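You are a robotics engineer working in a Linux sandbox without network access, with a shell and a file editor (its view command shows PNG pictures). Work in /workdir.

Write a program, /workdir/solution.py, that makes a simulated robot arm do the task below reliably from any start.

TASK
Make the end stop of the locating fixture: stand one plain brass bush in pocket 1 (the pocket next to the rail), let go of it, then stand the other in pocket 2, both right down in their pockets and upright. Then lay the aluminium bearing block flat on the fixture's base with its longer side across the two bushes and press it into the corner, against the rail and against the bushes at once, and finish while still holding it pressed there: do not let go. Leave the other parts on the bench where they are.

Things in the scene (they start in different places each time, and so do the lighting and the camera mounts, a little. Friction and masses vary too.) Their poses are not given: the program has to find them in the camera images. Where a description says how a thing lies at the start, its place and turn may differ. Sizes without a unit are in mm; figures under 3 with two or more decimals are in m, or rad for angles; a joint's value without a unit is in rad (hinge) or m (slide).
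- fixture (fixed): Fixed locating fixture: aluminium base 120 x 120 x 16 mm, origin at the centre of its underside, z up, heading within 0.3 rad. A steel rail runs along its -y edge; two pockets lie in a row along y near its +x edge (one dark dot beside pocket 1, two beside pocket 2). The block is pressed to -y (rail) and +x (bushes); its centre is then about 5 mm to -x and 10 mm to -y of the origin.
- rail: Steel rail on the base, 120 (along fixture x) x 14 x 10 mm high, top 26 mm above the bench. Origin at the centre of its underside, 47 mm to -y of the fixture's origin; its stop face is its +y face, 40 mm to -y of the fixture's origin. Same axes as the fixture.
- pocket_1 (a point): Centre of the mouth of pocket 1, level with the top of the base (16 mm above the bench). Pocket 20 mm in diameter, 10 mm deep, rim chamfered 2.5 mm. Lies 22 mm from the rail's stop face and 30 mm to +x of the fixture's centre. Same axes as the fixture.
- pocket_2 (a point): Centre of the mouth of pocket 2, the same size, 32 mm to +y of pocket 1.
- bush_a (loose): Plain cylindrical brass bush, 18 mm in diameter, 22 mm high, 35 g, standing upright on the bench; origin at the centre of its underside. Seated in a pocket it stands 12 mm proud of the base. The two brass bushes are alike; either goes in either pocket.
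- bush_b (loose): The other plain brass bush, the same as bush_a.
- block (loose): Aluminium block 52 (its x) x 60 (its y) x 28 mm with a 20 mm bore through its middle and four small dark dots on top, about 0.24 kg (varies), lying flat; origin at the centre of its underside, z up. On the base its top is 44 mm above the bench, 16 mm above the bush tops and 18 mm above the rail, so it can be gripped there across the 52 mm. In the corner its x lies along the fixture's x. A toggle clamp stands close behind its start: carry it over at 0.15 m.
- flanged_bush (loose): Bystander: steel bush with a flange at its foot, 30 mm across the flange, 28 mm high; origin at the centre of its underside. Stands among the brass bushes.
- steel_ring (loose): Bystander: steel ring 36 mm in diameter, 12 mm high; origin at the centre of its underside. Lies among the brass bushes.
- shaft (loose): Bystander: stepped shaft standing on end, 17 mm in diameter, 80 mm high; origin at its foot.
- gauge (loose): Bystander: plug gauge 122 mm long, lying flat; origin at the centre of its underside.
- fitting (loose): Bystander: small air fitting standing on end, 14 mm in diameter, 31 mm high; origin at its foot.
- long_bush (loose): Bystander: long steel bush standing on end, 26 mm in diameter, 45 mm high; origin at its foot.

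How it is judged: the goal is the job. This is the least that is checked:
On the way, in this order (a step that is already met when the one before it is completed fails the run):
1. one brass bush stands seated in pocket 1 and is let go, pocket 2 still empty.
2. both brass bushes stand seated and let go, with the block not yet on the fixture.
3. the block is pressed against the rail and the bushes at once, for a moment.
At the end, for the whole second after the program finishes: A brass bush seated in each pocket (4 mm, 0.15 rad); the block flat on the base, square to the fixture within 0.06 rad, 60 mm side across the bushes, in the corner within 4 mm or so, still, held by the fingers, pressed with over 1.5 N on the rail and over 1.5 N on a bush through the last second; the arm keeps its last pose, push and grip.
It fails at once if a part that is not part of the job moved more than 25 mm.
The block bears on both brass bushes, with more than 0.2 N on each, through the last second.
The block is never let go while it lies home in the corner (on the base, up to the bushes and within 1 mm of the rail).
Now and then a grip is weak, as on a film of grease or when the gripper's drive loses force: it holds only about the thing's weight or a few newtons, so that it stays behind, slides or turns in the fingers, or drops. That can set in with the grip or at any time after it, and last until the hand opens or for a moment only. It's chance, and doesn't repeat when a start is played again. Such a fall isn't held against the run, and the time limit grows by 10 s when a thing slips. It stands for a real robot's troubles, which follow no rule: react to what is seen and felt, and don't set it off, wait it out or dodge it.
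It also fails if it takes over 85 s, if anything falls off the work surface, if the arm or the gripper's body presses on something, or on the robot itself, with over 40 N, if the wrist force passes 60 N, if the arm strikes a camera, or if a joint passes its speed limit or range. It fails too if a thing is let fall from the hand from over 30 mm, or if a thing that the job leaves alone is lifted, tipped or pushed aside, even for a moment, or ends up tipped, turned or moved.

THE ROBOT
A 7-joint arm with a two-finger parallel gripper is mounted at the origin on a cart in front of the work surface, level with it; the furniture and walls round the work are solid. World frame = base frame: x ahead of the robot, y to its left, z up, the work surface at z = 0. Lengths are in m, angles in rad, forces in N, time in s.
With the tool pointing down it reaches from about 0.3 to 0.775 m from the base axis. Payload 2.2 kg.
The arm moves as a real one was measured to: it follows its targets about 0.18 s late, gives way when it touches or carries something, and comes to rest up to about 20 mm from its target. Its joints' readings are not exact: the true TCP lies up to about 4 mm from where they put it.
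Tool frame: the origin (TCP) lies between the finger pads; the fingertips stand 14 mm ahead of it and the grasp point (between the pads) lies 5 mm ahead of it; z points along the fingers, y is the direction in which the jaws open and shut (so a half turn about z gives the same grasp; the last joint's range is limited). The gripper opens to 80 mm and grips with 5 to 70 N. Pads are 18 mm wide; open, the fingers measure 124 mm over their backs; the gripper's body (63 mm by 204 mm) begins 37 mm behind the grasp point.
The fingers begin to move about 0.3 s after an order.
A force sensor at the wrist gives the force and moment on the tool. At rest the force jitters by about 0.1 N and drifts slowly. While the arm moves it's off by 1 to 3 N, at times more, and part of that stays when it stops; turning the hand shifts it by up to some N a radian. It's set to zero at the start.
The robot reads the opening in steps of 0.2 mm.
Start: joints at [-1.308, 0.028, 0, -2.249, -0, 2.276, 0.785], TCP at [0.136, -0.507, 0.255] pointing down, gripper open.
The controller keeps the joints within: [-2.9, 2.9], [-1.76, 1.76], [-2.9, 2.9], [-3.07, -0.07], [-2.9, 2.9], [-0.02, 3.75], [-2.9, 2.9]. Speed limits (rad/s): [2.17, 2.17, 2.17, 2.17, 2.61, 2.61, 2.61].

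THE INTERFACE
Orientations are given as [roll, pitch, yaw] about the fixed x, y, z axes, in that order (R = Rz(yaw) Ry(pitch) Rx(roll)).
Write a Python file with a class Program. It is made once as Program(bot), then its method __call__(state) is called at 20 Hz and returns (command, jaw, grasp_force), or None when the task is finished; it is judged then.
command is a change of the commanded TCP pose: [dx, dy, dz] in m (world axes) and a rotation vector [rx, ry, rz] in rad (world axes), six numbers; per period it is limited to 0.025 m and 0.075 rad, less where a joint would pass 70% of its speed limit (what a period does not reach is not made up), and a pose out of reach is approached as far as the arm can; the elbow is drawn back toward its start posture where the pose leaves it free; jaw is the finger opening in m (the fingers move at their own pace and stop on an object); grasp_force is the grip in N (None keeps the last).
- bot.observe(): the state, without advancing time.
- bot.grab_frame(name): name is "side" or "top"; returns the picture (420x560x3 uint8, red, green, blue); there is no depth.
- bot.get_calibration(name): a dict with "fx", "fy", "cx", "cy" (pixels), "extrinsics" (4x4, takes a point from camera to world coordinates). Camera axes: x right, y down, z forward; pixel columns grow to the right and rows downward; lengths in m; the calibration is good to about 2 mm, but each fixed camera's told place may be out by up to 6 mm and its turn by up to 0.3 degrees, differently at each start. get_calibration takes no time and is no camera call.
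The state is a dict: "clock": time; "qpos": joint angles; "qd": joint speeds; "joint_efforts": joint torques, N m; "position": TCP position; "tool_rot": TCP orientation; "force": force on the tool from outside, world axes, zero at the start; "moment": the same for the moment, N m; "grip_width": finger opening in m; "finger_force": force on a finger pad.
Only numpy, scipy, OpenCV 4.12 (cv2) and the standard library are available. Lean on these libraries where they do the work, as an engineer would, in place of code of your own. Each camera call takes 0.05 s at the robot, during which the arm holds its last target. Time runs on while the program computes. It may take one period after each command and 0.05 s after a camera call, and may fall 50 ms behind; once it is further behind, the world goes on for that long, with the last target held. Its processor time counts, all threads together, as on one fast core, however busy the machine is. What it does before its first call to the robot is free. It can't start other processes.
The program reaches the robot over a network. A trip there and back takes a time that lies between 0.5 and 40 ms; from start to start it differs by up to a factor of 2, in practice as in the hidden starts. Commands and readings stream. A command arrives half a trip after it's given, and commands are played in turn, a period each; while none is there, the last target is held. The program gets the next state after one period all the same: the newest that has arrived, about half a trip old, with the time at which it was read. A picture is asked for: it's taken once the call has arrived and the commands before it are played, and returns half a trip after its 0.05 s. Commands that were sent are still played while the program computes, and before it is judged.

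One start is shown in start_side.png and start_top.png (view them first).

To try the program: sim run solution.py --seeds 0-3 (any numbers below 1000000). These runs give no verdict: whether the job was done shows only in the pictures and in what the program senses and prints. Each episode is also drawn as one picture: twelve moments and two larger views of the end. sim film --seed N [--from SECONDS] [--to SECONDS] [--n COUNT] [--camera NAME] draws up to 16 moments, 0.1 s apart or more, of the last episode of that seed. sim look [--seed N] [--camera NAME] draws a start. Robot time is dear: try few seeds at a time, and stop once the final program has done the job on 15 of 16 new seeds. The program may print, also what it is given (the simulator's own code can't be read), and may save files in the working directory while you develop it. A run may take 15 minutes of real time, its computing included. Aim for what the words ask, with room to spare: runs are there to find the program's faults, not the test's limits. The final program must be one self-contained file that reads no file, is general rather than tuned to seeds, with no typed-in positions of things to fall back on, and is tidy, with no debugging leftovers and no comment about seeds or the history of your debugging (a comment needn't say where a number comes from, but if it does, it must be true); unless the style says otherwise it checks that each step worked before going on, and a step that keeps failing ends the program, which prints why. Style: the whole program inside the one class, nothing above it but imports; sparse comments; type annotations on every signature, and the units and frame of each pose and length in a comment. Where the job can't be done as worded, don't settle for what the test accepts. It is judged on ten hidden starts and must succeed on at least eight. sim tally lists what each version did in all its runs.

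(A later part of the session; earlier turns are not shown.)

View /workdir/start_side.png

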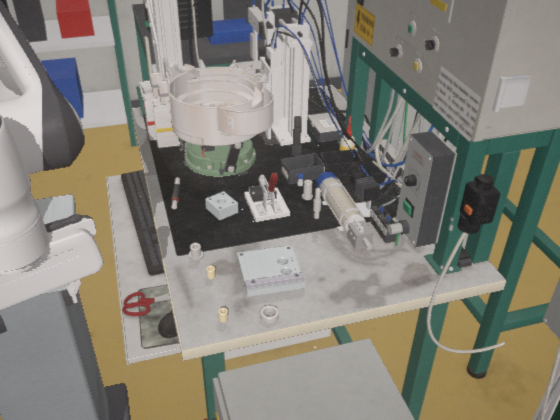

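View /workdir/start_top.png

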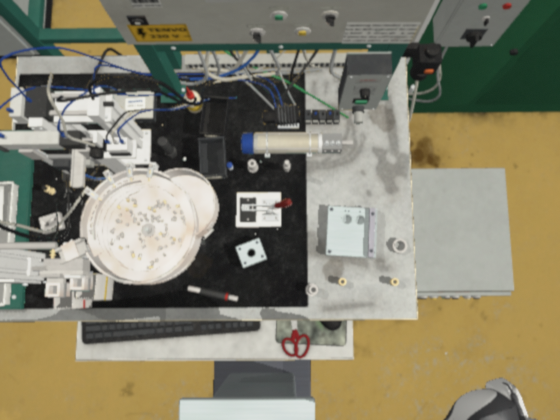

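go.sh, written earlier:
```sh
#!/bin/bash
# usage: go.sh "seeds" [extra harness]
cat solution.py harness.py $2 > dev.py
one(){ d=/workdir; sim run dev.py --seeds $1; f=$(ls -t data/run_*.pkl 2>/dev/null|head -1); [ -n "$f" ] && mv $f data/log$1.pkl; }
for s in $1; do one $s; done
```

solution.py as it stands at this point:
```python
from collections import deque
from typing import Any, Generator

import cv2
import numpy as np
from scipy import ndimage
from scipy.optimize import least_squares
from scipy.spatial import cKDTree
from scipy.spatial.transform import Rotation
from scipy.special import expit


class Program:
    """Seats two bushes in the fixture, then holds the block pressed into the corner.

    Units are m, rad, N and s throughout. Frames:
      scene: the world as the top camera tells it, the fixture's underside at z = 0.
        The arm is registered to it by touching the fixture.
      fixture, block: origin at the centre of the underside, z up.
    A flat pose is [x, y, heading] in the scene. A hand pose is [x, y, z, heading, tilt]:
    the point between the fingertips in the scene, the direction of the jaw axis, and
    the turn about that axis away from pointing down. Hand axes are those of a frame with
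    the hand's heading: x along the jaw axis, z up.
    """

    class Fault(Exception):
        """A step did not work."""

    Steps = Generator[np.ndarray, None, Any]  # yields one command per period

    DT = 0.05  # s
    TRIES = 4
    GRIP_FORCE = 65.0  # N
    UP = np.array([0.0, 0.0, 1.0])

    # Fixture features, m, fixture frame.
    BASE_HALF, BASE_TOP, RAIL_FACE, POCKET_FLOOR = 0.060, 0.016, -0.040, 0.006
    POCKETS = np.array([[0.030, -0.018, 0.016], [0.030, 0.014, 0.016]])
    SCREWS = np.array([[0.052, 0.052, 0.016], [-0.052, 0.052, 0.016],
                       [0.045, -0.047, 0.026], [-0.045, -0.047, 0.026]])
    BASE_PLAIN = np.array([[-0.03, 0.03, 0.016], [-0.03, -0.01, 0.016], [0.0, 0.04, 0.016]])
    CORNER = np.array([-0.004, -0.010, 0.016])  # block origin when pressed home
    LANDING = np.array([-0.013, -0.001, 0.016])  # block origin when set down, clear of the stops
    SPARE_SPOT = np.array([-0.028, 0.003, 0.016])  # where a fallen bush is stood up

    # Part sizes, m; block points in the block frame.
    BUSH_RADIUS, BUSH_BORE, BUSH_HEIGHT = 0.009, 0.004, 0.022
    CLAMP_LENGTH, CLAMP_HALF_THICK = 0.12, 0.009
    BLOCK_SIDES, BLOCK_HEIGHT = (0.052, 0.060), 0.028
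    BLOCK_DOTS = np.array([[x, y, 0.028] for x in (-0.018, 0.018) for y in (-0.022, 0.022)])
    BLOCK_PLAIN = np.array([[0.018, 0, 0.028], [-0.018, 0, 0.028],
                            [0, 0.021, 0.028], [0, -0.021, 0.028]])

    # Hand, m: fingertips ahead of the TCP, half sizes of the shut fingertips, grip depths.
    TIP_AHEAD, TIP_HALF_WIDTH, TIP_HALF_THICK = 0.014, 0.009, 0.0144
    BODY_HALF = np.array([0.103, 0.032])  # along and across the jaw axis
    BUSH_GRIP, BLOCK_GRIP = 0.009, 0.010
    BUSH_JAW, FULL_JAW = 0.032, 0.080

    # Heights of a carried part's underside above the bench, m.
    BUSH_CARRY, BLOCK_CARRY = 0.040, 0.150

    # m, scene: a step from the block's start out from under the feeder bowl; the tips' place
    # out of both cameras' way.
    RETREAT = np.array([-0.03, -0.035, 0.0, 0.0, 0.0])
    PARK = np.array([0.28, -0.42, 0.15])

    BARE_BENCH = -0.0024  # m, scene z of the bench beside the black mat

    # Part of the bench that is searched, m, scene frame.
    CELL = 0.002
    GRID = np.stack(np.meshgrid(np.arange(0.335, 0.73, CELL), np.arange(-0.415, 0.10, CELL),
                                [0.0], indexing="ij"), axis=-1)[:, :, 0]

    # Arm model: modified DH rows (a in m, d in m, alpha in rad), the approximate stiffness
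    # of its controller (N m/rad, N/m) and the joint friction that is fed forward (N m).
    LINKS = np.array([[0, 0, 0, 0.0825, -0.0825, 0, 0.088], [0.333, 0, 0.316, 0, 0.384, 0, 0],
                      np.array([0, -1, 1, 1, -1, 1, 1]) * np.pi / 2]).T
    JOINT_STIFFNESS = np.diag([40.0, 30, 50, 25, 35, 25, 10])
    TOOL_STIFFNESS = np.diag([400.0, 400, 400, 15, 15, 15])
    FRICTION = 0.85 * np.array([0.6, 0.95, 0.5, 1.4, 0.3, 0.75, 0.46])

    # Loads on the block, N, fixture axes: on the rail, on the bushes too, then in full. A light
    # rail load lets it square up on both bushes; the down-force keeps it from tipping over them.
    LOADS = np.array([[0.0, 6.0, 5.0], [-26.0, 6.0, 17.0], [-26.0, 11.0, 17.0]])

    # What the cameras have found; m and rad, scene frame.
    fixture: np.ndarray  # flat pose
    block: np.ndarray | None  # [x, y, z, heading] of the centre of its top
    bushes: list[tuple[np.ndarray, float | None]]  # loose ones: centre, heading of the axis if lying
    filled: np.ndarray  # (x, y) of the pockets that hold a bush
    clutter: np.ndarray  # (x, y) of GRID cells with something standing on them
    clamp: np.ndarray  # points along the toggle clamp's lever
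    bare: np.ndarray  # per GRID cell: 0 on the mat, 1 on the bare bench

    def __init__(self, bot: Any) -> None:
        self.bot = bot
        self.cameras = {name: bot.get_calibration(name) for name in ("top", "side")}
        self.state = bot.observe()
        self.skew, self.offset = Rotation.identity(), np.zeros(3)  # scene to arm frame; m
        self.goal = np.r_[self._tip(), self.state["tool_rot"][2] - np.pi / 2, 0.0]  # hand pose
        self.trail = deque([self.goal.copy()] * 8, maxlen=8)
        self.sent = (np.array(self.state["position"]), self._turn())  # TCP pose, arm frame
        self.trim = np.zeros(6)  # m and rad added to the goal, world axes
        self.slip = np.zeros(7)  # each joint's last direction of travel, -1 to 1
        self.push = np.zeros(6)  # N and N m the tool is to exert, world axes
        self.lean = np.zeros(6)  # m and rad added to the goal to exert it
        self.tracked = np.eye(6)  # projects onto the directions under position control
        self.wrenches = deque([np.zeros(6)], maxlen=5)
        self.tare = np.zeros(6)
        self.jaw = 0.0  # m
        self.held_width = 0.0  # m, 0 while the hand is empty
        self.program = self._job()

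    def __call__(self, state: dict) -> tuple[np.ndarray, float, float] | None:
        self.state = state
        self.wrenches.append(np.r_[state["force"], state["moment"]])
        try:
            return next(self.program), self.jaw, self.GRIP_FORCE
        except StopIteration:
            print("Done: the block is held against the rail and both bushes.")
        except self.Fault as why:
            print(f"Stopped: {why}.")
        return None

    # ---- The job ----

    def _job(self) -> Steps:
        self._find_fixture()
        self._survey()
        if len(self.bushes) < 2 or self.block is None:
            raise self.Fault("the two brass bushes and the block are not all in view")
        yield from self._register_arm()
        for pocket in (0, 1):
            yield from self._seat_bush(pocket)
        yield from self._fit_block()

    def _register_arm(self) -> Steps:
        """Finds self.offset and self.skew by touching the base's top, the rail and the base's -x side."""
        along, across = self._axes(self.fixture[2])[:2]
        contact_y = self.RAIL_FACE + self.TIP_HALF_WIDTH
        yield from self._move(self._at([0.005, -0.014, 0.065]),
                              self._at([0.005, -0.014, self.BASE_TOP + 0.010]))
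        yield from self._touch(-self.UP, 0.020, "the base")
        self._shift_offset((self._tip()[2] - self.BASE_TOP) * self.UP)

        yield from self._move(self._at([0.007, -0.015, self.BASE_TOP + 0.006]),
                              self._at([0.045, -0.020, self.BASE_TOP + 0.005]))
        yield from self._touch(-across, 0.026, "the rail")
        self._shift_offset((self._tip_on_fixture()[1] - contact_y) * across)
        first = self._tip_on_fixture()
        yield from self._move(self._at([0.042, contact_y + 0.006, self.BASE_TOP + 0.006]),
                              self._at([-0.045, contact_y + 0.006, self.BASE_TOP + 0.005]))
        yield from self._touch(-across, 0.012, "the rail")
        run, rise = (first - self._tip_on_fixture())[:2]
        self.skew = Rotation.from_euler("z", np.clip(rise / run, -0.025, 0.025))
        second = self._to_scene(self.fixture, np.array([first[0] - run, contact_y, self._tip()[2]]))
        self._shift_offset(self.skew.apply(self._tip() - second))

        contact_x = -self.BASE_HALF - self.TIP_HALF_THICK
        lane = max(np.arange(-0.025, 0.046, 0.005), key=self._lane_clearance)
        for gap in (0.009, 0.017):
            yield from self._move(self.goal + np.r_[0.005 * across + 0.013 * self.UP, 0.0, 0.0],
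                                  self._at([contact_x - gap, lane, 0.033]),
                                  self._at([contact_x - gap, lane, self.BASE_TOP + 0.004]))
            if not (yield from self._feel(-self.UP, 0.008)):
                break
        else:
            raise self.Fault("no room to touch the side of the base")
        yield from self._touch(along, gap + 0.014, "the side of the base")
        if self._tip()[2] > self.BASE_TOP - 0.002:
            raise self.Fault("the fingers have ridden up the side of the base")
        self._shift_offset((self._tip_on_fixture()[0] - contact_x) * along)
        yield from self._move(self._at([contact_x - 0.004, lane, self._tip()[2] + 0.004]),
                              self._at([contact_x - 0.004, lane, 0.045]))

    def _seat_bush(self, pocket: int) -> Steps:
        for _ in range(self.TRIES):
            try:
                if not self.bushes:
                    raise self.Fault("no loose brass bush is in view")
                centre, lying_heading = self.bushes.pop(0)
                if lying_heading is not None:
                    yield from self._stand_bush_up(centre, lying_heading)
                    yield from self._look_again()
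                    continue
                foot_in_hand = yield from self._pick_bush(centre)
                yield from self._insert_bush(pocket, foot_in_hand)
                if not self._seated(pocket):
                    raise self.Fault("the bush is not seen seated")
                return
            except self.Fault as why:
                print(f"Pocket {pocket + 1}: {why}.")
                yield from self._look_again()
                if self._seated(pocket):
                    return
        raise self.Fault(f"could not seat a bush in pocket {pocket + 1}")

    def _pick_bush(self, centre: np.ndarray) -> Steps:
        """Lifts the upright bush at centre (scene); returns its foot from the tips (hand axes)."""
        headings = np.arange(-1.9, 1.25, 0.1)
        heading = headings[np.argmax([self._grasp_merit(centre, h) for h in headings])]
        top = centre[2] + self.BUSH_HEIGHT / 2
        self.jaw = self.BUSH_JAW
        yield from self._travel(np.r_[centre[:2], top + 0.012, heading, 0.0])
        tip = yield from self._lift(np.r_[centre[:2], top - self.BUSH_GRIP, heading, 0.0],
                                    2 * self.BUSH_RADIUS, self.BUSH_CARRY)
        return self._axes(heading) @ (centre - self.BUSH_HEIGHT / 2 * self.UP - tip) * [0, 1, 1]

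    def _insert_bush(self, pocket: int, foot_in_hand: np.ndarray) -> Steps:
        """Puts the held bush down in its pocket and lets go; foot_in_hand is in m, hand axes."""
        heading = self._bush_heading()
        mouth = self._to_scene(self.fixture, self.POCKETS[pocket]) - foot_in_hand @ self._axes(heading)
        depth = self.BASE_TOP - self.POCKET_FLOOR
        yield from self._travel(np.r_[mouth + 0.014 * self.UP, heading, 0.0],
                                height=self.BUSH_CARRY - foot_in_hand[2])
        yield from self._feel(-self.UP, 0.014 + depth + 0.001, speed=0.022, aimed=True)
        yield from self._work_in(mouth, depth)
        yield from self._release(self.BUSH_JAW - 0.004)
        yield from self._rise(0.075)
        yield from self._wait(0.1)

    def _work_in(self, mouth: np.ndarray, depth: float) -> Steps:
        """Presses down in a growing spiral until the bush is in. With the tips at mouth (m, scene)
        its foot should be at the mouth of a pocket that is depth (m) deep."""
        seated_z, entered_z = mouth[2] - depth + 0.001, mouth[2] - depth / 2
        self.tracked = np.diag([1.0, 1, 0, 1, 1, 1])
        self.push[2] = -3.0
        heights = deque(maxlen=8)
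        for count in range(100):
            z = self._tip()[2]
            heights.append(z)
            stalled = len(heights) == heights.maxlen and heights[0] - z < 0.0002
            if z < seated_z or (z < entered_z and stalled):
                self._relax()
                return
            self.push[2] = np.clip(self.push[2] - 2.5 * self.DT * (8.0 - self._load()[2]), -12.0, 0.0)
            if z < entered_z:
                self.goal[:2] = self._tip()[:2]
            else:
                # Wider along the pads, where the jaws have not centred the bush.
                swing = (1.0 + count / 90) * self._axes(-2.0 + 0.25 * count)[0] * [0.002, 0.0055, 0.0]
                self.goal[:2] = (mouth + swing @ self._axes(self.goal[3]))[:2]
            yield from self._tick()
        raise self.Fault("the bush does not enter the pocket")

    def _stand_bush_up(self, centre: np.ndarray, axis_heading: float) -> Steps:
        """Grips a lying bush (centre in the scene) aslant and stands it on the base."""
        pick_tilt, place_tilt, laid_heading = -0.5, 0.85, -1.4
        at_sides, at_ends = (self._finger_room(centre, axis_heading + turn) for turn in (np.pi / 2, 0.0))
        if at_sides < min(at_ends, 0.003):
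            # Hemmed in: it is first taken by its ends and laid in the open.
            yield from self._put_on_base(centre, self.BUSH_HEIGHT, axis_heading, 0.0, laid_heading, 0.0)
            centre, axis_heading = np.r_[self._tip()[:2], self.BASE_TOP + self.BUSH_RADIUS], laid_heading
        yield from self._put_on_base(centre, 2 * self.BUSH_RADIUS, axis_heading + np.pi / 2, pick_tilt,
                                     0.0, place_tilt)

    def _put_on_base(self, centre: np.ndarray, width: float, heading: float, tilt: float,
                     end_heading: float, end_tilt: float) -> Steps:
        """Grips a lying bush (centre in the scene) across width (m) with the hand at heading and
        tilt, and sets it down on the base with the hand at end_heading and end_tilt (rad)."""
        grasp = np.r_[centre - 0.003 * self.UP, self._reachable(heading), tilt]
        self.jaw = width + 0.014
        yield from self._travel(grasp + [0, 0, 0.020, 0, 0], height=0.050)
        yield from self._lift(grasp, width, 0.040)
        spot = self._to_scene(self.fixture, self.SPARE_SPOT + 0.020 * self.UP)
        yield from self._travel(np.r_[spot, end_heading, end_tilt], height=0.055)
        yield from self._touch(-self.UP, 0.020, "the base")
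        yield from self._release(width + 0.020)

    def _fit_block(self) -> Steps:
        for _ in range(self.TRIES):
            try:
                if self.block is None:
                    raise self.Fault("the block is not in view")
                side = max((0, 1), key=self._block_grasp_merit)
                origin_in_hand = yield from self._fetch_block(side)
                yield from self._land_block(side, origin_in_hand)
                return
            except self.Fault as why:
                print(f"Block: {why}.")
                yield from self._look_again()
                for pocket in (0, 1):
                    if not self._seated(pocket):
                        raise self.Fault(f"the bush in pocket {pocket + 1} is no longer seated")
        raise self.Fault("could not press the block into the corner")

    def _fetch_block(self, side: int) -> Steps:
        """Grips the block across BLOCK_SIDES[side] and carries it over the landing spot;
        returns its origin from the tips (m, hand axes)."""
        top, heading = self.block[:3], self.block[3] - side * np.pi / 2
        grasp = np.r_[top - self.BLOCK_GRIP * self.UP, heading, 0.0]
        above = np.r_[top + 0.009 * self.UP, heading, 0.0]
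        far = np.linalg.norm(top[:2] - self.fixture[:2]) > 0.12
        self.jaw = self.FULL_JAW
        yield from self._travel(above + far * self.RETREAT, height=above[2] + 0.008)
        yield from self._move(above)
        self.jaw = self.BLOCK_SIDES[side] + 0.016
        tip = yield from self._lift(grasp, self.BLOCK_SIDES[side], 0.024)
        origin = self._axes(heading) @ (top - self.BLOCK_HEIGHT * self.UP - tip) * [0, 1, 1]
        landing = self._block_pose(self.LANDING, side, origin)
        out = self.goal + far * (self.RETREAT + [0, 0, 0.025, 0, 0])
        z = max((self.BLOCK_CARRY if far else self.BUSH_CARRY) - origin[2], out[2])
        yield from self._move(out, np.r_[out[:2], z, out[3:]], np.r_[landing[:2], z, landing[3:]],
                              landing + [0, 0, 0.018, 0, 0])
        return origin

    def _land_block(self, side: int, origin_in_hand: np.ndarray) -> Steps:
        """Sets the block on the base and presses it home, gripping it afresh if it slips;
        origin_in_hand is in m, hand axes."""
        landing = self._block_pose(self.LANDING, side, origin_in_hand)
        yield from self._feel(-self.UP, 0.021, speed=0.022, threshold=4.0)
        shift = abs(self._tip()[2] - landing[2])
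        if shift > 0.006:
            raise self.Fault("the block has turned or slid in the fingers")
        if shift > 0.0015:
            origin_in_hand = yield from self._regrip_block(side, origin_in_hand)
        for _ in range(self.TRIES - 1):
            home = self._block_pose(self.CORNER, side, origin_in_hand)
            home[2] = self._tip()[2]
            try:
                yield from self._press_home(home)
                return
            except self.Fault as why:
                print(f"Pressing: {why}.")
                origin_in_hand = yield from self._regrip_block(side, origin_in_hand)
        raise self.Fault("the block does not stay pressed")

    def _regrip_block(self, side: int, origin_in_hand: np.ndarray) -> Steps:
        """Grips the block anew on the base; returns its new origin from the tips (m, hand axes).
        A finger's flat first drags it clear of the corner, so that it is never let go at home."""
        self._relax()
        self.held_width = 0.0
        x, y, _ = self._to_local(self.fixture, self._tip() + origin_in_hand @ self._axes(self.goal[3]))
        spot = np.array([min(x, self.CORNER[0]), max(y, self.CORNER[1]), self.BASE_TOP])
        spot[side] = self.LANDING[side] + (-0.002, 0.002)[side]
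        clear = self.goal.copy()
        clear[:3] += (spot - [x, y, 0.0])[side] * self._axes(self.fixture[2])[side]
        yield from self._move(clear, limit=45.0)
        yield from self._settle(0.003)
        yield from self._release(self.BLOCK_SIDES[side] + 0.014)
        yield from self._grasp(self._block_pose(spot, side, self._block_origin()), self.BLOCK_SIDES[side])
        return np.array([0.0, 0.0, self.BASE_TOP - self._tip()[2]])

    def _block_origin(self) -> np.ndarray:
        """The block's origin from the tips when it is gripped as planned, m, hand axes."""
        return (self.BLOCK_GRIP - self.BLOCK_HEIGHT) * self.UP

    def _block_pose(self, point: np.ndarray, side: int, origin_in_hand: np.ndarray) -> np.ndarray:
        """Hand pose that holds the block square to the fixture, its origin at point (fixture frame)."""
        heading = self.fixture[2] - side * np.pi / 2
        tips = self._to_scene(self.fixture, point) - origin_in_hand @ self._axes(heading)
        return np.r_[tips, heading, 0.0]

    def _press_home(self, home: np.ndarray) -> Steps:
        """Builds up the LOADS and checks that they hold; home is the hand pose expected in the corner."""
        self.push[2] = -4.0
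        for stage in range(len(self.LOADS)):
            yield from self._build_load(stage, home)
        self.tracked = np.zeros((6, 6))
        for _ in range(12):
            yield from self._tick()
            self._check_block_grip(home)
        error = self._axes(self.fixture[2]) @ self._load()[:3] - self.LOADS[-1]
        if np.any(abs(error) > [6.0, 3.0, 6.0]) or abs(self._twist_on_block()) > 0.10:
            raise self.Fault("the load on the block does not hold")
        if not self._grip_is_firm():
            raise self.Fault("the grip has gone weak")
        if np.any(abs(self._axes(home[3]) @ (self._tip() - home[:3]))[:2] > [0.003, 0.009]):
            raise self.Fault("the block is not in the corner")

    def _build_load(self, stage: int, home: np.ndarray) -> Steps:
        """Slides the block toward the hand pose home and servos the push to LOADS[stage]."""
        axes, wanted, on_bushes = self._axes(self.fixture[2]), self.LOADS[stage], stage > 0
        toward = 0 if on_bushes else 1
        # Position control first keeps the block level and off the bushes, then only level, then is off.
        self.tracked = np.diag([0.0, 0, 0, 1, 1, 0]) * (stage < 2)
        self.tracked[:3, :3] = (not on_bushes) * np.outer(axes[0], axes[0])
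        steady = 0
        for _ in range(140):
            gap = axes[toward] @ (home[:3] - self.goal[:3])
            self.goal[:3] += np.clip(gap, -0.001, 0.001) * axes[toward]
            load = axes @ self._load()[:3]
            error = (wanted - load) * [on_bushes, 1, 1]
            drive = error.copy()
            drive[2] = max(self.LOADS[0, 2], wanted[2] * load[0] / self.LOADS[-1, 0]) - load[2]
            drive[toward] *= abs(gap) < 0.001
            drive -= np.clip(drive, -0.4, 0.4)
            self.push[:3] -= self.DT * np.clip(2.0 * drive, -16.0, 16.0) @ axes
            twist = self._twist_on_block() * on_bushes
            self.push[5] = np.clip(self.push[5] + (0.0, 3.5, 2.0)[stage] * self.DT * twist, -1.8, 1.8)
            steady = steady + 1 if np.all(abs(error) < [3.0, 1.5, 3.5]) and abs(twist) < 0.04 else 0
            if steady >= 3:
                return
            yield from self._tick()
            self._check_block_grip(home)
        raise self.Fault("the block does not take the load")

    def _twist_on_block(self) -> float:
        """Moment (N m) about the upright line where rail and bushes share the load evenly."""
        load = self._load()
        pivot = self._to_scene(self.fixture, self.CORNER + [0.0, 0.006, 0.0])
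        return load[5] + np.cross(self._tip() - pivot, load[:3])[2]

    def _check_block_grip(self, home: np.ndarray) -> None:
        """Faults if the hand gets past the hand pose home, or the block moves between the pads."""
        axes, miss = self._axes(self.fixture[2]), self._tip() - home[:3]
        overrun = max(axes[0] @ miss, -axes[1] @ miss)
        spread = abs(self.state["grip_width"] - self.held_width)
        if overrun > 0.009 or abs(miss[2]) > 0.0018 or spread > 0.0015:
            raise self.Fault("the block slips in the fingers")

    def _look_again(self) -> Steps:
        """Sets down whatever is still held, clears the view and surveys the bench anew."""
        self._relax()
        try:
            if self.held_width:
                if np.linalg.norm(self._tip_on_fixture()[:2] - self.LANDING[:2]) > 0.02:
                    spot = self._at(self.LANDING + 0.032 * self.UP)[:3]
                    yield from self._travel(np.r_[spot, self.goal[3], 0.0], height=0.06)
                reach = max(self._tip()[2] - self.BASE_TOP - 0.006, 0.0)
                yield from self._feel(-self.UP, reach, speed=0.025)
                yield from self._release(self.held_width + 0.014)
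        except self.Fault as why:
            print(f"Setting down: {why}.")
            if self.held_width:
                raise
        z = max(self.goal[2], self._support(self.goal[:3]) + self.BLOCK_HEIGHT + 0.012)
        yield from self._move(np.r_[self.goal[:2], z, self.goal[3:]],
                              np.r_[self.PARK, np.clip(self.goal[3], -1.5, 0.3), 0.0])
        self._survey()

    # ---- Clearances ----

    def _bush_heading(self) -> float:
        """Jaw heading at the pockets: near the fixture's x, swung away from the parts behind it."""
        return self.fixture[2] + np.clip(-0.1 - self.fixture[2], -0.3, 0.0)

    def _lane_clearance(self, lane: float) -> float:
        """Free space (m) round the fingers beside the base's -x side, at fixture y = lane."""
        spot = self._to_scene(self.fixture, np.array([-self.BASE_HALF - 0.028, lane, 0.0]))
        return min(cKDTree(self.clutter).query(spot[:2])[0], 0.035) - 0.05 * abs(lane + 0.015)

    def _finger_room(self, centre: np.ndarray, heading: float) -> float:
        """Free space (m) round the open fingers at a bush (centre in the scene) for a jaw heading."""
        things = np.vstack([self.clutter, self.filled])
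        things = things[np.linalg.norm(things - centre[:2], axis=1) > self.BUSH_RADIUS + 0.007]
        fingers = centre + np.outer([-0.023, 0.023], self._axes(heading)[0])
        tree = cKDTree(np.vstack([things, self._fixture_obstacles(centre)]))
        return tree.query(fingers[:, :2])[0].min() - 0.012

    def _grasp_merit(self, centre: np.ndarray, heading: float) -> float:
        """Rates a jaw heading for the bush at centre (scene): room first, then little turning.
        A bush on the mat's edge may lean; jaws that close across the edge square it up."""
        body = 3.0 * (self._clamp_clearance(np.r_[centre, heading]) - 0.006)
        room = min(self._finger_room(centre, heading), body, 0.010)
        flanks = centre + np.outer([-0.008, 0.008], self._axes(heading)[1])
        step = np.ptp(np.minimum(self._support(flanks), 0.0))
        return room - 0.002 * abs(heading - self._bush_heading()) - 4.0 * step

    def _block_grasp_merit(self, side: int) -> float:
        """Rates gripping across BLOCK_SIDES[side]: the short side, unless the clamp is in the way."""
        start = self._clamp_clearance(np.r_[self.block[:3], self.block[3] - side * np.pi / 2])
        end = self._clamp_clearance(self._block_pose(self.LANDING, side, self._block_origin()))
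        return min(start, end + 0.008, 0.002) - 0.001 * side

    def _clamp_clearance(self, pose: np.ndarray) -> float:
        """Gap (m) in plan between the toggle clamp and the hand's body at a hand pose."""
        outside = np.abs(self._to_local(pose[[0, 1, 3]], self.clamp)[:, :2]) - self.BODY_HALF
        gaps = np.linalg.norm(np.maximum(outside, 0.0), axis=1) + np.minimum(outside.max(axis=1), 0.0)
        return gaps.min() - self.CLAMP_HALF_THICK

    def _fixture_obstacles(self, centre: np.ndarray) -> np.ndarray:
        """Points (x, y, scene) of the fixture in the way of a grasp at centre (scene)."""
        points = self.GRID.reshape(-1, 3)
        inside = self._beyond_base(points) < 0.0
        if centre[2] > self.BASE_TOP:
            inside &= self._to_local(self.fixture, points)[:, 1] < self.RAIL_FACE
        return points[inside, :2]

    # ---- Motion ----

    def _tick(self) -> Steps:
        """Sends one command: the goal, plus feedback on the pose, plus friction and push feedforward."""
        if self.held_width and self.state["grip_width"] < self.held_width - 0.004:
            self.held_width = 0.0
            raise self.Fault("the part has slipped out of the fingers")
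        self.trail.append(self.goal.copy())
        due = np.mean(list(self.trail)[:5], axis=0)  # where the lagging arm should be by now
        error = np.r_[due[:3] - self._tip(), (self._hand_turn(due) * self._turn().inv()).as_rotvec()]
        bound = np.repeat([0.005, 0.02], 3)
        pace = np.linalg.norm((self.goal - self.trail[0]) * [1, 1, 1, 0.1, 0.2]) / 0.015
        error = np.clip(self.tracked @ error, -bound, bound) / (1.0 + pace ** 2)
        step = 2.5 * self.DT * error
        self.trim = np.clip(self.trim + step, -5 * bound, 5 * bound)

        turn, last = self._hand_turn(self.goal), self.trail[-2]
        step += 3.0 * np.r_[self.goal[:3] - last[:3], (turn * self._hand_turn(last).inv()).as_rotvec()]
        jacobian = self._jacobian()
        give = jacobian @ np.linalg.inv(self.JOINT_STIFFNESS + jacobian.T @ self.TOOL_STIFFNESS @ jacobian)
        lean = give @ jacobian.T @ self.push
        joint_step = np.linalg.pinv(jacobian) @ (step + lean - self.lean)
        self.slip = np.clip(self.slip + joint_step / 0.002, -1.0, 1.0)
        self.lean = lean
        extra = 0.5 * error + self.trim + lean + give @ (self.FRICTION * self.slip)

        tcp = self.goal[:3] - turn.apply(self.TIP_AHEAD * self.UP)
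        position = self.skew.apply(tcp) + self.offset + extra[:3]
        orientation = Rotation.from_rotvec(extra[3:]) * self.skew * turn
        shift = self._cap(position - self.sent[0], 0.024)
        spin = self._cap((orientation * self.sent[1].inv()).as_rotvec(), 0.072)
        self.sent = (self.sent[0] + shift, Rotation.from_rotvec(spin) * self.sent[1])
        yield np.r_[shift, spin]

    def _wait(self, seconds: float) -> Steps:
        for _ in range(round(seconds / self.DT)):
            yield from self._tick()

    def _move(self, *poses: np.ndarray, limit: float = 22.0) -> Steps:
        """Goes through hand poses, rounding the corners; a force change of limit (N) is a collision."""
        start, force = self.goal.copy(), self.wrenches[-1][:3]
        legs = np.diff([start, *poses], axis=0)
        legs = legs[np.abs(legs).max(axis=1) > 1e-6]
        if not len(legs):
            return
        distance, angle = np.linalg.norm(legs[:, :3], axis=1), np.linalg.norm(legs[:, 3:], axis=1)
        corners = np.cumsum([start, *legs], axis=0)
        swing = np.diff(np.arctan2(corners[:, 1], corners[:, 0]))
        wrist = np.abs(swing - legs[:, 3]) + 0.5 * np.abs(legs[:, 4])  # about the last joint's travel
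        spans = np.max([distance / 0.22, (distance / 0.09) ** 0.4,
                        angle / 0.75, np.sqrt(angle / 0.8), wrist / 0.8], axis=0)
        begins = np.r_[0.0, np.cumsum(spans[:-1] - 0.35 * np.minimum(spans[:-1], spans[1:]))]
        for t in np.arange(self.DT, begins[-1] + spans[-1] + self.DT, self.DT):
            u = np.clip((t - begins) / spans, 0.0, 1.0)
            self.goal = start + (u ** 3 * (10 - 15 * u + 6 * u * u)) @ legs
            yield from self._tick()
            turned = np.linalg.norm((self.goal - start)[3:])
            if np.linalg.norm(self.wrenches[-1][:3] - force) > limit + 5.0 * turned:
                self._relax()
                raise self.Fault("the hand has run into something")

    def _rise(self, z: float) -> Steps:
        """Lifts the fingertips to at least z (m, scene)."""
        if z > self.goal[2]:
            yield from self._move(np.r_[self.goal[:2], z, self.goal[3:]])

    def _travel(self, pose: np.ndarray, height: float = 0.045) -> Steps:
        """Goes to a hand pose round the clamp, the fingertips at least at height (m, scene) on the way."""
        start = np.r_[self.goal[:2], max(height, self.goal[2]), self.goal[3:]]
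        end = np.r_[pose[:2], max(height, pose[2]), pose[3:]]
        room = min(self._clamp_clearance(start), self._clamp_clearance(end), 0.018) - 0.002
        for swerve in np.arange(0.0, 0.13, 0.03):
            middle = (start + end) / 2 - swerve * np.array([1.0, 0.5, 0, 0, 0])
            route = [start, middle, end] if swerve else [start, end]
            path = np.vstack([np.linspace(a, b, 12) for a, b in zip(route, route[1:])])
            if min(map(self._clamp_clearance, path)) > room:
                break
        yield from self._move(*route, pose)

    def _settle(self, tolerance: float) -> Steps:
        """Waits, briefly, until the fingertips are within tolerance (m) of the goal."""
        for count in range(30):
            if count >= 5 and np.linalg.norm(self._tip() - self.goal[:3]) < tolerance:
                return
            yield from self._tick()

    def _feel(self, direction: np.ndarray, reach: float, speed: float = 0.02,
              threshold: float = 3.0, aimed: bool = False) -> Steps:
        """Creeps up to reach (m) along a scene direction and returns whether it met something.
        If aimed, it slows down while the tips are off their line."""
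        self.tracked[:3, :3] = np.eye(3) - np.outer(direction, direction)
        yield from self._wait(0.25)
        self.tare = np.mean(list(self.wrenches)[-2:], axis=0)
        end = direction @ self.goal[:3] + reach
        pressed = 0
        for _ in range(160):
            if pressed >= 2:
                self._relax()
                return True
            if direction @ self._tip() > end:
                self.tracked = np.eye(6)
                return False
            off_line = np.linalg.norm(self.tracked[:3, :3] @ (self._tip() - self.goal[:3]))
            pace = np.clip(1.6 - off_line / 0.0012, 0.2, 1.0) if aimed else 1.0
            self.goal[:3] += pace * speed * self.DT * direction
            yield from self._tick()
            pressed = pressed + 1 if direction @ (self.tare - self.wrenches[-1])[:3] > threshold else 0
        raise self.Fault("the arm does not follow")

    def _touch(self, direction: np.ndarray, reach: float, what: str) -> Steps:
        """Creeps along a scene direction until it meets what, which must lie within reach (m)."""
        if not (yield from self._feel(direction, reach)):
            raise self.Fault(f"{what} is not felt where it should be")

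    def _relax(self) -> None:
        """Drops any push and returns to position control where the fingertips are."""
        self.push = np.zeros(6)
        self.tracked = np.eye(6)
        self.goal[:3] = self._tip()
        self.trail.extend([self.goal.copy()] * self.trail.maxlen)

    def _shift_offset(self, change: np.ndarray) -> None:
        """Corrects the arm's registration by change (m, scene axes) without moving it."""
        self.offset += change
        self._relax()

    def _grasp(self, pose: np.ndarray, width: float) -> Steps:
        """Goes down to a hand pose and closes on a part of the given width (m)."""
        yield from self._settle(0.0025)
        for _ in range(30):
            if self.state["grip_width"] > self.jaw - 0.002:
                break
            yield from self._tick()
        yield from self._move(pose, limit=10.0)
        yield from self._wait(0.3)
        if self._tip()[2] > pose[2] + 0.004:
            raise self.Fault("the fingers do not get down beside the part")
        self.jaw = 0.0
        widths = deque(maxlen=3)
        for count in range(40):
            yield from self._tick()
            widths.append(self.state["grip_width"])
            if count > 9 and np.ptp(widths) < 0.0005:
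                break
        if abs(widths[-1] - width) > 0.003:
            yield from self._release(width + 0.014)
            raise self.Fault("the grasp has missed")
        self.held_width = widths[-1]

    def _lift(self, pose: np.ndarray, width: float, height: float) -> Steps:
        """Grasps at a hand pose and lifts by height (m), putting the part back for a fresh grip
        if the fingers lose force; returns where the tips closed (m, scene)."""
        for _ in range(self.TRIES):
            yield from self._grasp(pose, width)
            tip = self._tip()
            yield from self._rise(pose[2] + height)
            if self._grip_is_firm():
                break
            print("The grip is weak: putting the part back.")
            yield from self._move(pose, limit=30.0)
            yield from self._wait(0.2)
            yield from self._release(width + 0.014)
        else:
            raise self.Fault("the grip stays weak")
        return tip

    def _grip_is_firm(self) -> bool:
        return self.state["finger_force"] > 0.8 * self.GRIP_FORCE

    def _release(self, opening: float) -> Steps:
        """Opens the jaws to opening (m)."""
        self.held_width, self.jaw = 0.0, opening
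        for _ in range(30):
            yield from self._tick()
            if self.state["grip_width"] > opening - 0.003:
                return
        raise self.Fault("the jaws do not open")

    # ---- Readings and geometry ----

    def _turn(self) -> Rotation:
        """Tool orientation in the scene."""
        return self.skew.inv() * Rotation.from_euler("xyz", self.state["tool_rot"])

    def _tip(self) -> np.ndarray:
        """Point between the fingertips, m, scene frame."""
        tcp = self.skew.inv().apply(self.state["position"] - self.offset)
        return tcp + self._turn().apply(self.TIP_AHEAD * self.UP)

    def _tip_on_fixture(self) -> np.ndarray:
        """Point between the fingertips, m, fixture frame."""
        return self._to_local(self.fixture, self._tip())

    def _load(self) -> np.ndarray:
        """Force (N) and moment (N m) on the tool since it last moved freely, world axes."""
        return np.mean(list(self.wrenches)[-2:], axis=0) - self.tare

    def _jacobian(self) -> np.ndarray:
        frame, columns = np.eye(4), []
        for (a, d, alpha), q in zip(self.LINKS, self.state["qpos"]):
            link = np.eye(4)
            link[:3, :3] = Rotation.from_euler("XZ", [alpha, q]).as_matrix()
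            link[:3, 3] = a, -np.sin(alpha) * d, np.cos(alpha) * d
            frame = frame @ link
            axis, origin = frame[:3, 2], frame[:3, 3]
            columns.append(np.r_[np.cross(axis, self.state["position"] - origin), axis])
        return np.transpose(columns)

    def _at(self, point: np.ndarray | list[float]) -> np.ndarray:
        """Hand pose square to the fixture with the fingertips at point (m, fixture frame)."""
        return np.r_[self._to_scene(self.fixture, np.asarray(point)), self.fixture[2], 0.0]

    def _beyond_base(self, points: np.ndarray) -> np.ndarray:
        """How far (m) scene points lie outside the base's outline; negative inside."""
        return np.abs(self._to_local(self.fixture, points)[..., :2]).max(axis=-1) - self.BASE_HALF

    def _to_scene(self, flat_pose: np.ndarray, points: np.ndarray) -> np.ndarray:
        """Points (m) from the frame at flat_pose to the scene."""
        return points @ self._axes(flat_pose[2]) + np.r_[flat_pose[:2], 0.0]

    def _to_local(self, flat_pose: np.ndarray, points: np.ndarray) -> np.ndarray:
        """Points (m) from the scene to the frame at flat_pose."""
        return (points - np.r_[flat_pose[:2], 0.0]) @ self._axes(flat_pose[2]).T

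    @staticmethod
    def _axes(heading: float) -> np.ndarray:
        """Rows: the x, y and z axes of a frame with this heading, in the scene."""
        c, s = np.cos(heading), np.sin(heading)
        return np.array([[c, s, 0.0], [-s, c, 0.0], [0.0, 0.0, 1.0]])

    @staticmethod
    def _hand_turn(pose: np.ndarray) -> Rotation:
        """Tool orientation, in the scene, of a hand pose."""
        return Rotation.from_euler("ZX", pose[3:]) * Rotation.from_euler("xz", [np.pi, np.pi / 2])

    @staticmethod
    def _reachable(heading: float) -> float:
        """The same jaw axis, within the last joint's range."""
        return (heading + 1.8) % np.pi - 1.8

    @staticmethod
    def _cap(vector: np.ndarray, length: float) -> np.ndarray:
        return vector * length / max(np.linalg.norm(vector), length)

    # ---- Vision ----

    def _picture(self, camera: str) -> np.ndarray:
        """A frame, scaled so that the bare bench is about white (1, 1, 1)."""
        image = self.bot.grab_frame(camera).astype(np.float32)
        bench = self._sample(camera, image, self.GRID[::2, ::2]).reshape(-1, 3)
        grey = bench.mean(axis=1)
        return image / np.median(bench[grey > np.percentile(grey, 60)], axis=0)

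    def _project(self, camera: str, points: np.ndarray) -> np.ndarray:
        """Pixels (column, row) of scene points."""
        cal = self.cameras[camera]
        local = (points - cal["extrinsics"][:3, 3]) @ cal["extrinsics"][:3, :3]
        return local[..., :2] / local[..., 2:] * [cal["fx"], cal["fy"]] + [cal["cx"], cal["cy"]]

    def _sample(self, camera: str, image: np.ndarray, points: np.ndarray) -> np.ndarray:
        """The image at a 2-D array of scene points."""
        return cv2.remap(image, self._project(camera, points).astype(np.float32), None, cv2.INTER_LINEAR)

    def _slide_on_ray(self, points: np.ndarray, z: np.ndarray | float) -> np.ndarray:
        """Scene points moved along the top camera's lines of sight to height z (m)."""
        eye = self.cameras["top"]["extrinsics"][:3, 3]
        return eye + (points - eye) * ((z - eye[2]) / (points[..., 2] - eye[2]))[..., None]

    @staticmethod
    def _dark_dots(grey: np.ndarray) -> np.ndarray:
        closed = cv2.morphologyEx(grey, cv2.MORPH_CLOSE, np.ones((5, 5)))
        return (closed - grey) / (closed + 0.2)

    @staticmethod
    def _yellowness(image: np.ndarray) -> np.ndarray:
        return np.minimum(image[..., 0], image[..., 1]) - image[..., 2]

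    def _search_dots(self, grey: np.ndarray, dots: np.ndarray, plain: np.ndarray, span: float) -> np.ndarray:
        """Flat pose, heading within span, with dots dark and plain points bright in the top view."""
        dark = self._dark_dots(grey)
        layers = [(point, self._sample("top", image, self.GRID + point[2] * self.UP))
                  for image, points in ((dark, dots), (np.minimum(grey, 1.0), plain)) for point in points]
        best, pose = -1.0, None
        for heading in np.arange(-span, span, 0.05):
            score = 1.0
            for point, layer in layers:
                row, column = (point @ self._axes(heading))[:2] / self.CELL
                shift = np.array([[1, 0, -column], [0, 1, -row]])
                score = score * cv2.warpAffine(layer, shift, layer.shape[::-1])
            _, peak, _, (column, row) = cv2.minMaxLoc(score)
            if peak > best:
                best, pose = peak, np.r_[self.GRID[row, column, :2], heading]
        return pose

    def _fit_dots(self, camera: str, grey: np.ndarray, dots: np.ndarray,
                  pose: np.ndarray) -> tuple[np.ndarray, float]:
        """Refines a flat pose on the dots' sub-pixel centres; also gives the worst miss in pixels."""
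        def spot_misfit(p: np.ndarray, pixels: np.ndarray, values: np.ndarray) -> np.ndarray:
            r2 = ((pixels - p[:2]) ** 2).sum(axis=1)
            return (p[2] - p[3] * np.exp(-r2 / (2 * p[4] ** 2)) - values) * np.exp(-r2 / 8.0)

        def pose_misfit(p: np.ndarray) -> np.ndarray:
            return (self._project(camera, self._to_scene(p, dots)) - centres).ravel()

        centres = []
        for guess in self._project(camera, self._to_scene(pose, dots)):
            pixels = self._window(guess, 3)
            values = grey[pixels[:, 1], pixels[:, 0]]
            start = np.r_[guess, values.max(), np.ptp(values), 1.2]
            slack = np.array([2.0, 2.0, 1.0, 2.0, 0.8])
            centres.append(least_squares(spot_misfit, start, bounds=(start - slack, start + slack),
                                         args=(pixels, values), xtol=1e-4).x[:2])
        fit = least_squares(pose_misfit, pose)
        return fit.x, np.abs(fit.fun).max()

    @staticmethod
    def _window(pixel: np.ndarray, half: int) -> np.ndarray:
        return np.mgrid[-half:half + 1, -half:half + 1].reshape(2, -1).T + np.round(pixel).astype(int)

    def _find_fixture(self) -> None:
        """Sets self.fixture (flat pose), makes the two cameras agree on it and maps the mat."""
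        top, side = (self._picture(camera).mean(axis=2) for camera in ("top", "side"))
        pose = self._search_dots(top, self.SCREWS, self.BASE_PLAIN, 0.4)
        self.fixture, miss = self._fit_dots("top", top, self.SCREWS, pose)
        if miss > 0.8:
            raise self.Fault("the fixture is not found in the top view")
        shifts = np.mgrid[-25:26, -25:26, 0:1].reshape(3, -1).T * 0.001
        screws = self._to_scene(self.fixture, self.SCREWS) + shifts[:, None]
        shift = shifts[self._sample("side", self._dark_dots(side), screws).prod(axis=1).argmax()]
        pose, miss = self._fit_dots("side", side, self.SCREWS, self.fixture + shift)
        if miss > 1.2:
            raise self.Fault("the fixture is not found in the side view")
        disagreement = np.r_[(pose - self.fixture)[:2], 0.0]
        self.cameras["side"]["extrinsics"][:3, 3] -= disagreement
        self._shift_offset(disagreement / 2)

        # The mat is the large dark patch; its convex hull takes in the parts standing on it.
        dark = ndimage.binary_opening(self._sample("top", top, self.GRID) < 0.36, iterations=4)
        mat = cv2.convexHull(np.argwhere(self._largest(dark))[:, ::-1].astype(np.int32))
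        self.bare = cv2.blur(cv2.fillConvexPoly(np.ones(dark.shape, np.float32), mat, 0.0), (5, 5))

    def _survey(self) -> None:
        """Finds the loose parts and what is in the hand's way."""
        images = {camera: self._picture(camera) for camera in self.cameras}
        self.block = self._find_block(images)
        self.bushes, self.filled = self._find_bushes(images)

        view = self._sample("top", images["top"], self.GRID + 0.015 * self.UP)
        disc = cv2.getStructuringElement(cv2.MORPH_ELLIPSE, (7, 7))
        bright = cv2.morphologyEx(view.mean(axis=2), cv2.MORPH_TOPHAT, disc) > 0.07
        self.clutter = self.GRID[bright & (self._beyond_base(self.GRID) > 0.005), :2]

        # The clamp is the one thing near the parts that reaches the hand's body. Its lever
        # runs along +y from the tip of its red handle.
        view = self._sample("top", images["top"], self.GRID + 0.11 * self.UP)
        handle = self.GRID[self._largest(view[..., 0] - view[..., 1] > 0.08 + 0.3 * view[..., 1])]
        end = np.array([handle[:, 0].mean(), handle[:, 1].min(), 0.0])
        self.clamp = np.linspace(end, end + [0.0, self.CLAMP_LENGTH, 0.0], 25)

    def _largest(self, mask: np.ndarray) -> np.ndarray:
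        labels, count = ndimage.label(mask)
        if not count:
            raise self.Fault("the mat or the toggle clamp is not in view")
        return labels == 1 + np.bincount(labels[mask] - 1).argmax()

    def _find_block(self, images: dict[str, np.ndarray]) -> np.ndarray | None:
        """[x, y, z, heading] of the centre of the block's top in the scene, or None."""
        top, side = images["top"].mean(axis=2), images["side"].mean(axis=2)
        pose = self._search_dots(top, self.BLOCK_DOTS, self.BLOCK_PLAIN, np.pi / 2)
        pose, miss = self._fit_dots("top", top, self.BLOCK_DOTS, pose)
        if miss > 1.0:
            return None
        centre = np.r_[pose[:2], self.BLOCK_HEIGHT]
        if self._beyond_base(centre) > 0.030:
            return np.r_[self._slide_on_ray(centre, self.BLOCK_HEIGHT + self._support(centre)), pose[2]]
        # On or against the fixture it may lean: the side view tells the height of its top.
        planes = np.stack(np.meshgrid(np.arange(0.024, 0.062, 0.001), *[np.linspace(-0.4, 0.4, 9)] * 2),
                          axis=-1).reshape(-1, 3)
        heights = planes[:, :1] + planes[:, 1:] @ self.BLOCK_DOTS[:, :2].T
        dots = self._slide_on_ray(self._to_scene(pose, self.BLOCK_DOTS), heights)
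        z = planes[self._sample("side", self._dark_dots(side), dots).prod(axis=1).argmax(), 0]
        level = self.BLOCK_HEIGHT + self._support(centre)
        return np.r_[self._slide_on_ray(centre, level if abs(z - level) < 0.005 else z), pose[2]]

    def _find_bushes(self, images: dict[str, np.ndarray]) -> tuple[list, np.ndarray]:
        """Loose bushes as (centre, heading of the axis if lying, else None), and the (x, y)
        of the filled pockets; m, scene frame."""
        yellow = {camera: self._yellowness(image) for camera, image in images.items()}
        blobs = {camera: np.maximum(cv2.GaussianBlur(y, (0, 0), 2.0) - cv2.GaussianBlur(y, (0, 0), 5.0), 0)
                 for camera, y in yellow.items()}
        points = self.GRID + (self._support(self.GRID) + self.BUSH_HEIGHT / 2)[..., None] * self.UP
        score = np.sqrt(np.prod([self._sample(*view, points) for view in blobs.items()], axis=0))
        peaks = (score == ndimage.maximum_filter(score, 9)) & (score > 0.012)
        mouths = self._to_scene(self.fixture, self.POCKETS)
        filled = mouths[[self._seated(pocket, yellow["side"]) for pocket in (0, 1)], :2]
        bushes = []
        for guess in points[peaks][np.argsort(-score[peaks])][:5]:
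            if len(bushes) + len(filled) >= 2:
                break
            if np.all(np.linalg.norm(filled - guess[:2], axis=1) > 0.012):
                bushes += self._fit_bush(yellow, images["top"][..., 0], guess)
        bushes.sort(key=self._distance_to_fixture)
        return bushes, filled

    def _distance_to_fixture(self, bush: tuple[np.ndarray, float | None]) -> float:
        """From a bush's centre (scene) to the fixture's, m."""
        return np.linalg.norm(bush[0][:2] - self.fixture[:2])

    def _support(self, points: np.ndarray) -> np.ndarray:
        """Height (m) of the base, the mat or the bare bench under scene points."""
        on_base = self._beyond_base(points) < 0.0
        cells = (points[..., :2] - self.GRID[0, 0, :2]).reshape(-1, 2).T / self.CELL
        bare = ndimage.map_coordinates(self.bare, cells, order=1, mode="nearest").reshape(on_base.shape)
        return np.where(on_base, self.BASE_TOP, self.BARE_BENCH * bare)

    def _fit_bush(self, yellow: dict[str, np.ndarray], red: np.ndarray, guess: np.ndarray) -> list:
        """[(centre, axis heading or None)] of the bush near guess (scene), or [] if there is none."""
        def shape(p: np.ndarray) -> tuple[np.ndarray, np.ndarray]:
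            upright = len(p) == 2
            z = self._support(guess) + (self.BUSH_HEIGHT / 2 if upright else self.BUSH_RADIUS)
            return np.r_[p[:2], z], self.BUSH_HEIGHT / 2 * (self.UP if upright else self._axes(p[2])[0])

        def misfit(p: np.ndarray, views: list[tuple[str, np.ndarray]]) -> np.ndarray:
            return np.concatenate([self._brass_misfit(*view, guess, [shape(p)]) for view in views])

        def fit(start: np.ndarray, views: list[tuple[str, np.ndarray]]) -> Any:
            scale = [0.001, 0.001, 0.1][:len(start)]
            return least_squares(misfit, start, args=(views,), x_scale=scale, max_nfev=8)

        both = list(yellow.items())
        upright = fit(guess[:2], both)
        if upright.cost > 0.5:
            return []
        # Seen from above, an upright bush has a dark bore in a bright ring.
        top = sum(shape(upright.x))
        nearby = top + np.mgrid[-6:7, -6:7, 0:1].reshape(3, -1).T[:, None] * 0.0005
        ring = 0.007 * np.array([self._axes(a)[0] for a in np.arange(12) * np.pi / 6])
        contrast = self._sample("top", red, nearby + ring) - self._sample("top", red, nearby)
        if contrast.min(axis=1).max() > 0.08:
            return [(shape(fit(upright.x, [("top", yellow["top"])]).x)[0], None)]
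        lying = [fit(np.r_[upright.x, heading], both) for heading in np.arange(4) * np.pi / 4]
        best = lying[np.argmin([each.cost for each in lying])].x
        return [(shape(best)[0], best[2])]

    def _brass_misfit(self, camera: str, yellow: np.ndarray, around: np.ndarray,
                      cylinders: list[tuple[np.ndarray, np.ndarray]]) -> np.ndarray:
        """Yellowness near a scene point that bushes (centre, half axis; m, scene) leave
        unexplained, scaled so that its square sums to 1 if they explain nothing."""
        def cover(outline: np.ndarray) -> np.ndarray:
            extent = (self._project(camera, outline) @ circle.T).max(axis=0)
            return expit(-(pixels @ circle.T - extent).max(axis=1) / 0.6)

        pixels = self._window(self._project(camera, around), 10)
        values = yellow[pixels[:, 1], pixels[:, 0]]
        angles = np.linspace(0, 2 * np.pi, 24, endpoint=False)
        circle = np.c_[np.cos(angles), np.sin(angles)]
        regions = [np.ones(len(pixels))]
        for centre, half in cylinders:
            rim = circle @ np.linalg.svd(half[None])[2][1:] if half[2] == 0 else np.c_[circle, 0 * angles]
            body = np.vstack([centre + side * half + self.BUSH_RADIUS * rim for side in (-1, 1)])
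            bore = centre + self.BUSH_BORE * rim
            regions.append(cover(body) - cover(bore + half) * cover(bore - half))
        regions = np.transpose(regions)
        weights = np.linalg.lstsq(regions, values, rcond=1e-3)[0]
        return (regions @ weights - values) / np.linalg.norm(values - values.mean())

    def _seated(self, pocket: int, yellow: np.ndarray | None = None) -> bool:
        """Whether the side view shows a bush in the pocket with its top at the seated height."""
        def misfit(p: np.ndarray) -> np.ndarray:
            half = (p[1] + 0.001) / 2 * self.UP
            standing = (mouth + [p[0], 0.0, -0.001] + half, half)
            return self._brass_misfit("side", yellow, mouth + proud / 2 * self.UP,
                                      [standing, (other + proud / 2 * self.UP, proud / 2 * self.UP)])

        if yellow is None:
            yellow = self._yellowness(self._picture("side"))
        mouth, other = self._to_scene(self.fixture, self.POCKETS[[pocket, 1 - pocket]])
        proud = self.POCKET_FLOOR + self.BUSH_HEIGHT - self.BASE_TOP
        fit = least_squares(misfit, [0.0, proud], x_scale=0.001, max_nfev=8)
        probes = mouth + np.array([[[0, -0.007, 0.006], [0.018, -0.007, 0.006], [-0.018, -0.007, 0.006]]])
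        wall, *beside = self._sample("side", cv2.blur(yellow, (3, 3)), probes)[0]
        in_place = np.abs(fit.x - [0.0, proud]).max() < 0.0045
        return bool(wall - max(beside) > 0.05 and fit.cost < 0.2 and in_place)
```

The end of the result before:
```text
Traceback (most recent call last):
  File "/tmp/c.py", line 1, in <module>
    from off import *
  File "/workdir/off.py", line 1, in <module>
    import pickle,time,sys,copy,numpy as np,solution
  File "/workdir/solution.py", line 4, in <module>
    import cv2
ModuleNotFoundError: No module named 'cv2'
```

```bash
cd /workdir && echo $PYTHONPATH; cp /tmp/c.py v10.py && python3 v10.py
```

```text
0 lay 0.072 pick 0.057 [-0.3   0.01 -0.3   0.01] 0.16
1 lay 0.003 pick 0.011 [0.     0.0099 0.     0.0099] 0.15
2 lay 0.033 pick 0.053 [-0.2     0.0099 -0.2     0.0099] 0.14
3 lay 0.026 pick 0.017 [-1.2     0.0078 -0.1     0.01  ] 0.15
4 lay 0.03 pick 0.048 [-0.3     0.0099 -0.9     0.0087] 0.14
5 lay 0.002 pick 0.023 [-0.1     0.0099 -0.1     0.0099] 0.15
6 lay 0.091 pick 0.106 [-0.1   0.01 -0.1   0.01] 0.15
7 lay 0.026 pick 0.029 [-0.3     0.0097 -0.1     0.0099] 0.15
8 lay 0.016 pick -0.009 [-0.2     0.0097 -0.1     0.01  ] 0.14
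9 lay 0.081 pick 0.091 [ 0.5     0.0088 -0.1     0.01  ] 0.14
10 lay 0.074 pick 0.078 [-0.2   0.01 -0.2   0.01] 0.14
11 lay 0.031 pick -0.034 [-0.5     0.0096 -0.3     0.01  ] 0.14
12 lay 0.007 pick -0.007 [-0.4     0.0096 -0.2     0.01  ] 0.14
13 lay 0.036 pick 0.032 [-0.1   0.01 -0.1   0.01] 0.14
14 lay 0.025 pick 0.019 [-0.2   0.01 -0.2   0.01] 0.15
15 lay 0.031 pick 0.015 [-0.3   0.01 -0.3   0.01] 0.14
16 lay 0.012 pick 0.031 [-0.1   0.01 -0.1   0.01] 0.15
17 lay 0.038 pick 0.053 [-0.1     0.01   -0.1     0.0096] 0.15
18 lay 0.032 pick 0.028 [-0.3     0.0099 -1.      0.0083] 0.15
19 lay 0.021 pick 0.042 [-0.9     0.0087 -0.3     0.0099] 0.15
20 lay 0.089 pick 0.061 [-0.1     0.01    0.2     0.0094] 0.15
21 lay 0.024 pick 0.044 [ 0.3     0.0092 -0.8     0.0086] 0.15
22 lay 0.056 pick 0.037 [-0.4     0.0088 -0.1     0.01  ] 0.15
23 lay 0.052 pick 0.066 [-0.2     0.0099 -0.2     0.0099] 0.16
```

```bash
cd /workdir && sed -i 's/SPARE_SPOT = np.array(\[-0.028, 0.003, 0.016\])/SPARE_SPOT = np.array([-0.028, -0.012, 0.016])/; s/laid_heading = -0.5, 0.85, -1.4/laid_heading = -0.5, 0.85, -1.55/' solution.py && sed -i 's/-1\.4/-1.55/; s/\.17/.02/g' v10.py && python3 v10.py | cut -c1-30 | paste - - - ; sed '/_fetch_block/,+2d' drop.py > drop1.py; ./go.sh 24 drop1.py
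```

```text
0 lay 0.078 pick 0.085 [-0.3  	1 lay 0.01 pick 0.031 [0.     	2 lay 0.051 pick 0.072 [-0.2  
3 lay 0.024 pick 0.04 [-1.2   	4 lay 0.047 pick 0.068 [-0.3  	5 lay 0.017 pick 0.038 [-0.1  
6 lay 0.108 pick 0.129 [-0.1  	7 lay 0.034 pick 0.052 [-0.3  	8 lay 0.001 pick 0.013 [-0.2  
9 lay 0.096 pick 0.115 [ 0.5  	10 lay 0.086 pick 0.103 [-0.2 	11 lay 0.026 pick -0.009 [-0.5
12 lay -0.002 pick 0.014 [-0.4	13 lay 0.04 pick 0.057 [-0.1  	14 lay 0.027 pick 0.043 [-0.2 
15 lay 0.029 pick 0.039 [-0.3 	16 lay 0.029 pick 0.05 [-0.1  	17 lay 0.054 pick 0.075 [-0.1 
18 lay 0.037 pick 0.051 [-0.3 	19 lay 0.036 pick 0.057 [-0.9 	20 lay 0.091 pick 0.09 [-0.1  
21 lay 0.043 pick 0.064 [ 0.3 	22 lay 0.055 pick 0.064 [-0.4 	23 lay 0.067 pick 0.088 [-0.2 
seed 24: ran (35.86 s, 0.64 s of it while the program computed)
  peaks (forces smoothed over 0.04 s; joint_speed as a share of its limit): {'wrist_N': 18.03, 'joint_speed': 0.41}
  printed:
     15.1 offset [  5.542  -10.4672  -0.4642] guess [ 1.3582 -8.3864  0.    ] skew -0.0091
     18.8 in hand [  0.   -0.3 -13.3]
     22.1 work_in dz0 9.5 dz1 -0.2 xy0 [ 0.8 -0.2] xy1 [-0.8 -2.2] 0.4s
     27.9 in hand [  0.   -0.3 -13.9]
    Pocket 2: the part has slipped out of the fingers.
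     29.3 look again
     31.0 saw [(array([ 0.46188885, -0.31231769,  0.0066    ]), np.float64(1.1668389895026514))] [ 0.4246 -0.0142  0.028   0.449 ]
    Pocket 2: the hand has run into something.
     34.4 look again
    Stopped: the hand has run into something.
    weak at [(34.4, 10)]
seed 24 drawn, picture: /workdir/pics/film_51_24.png
1 run
```

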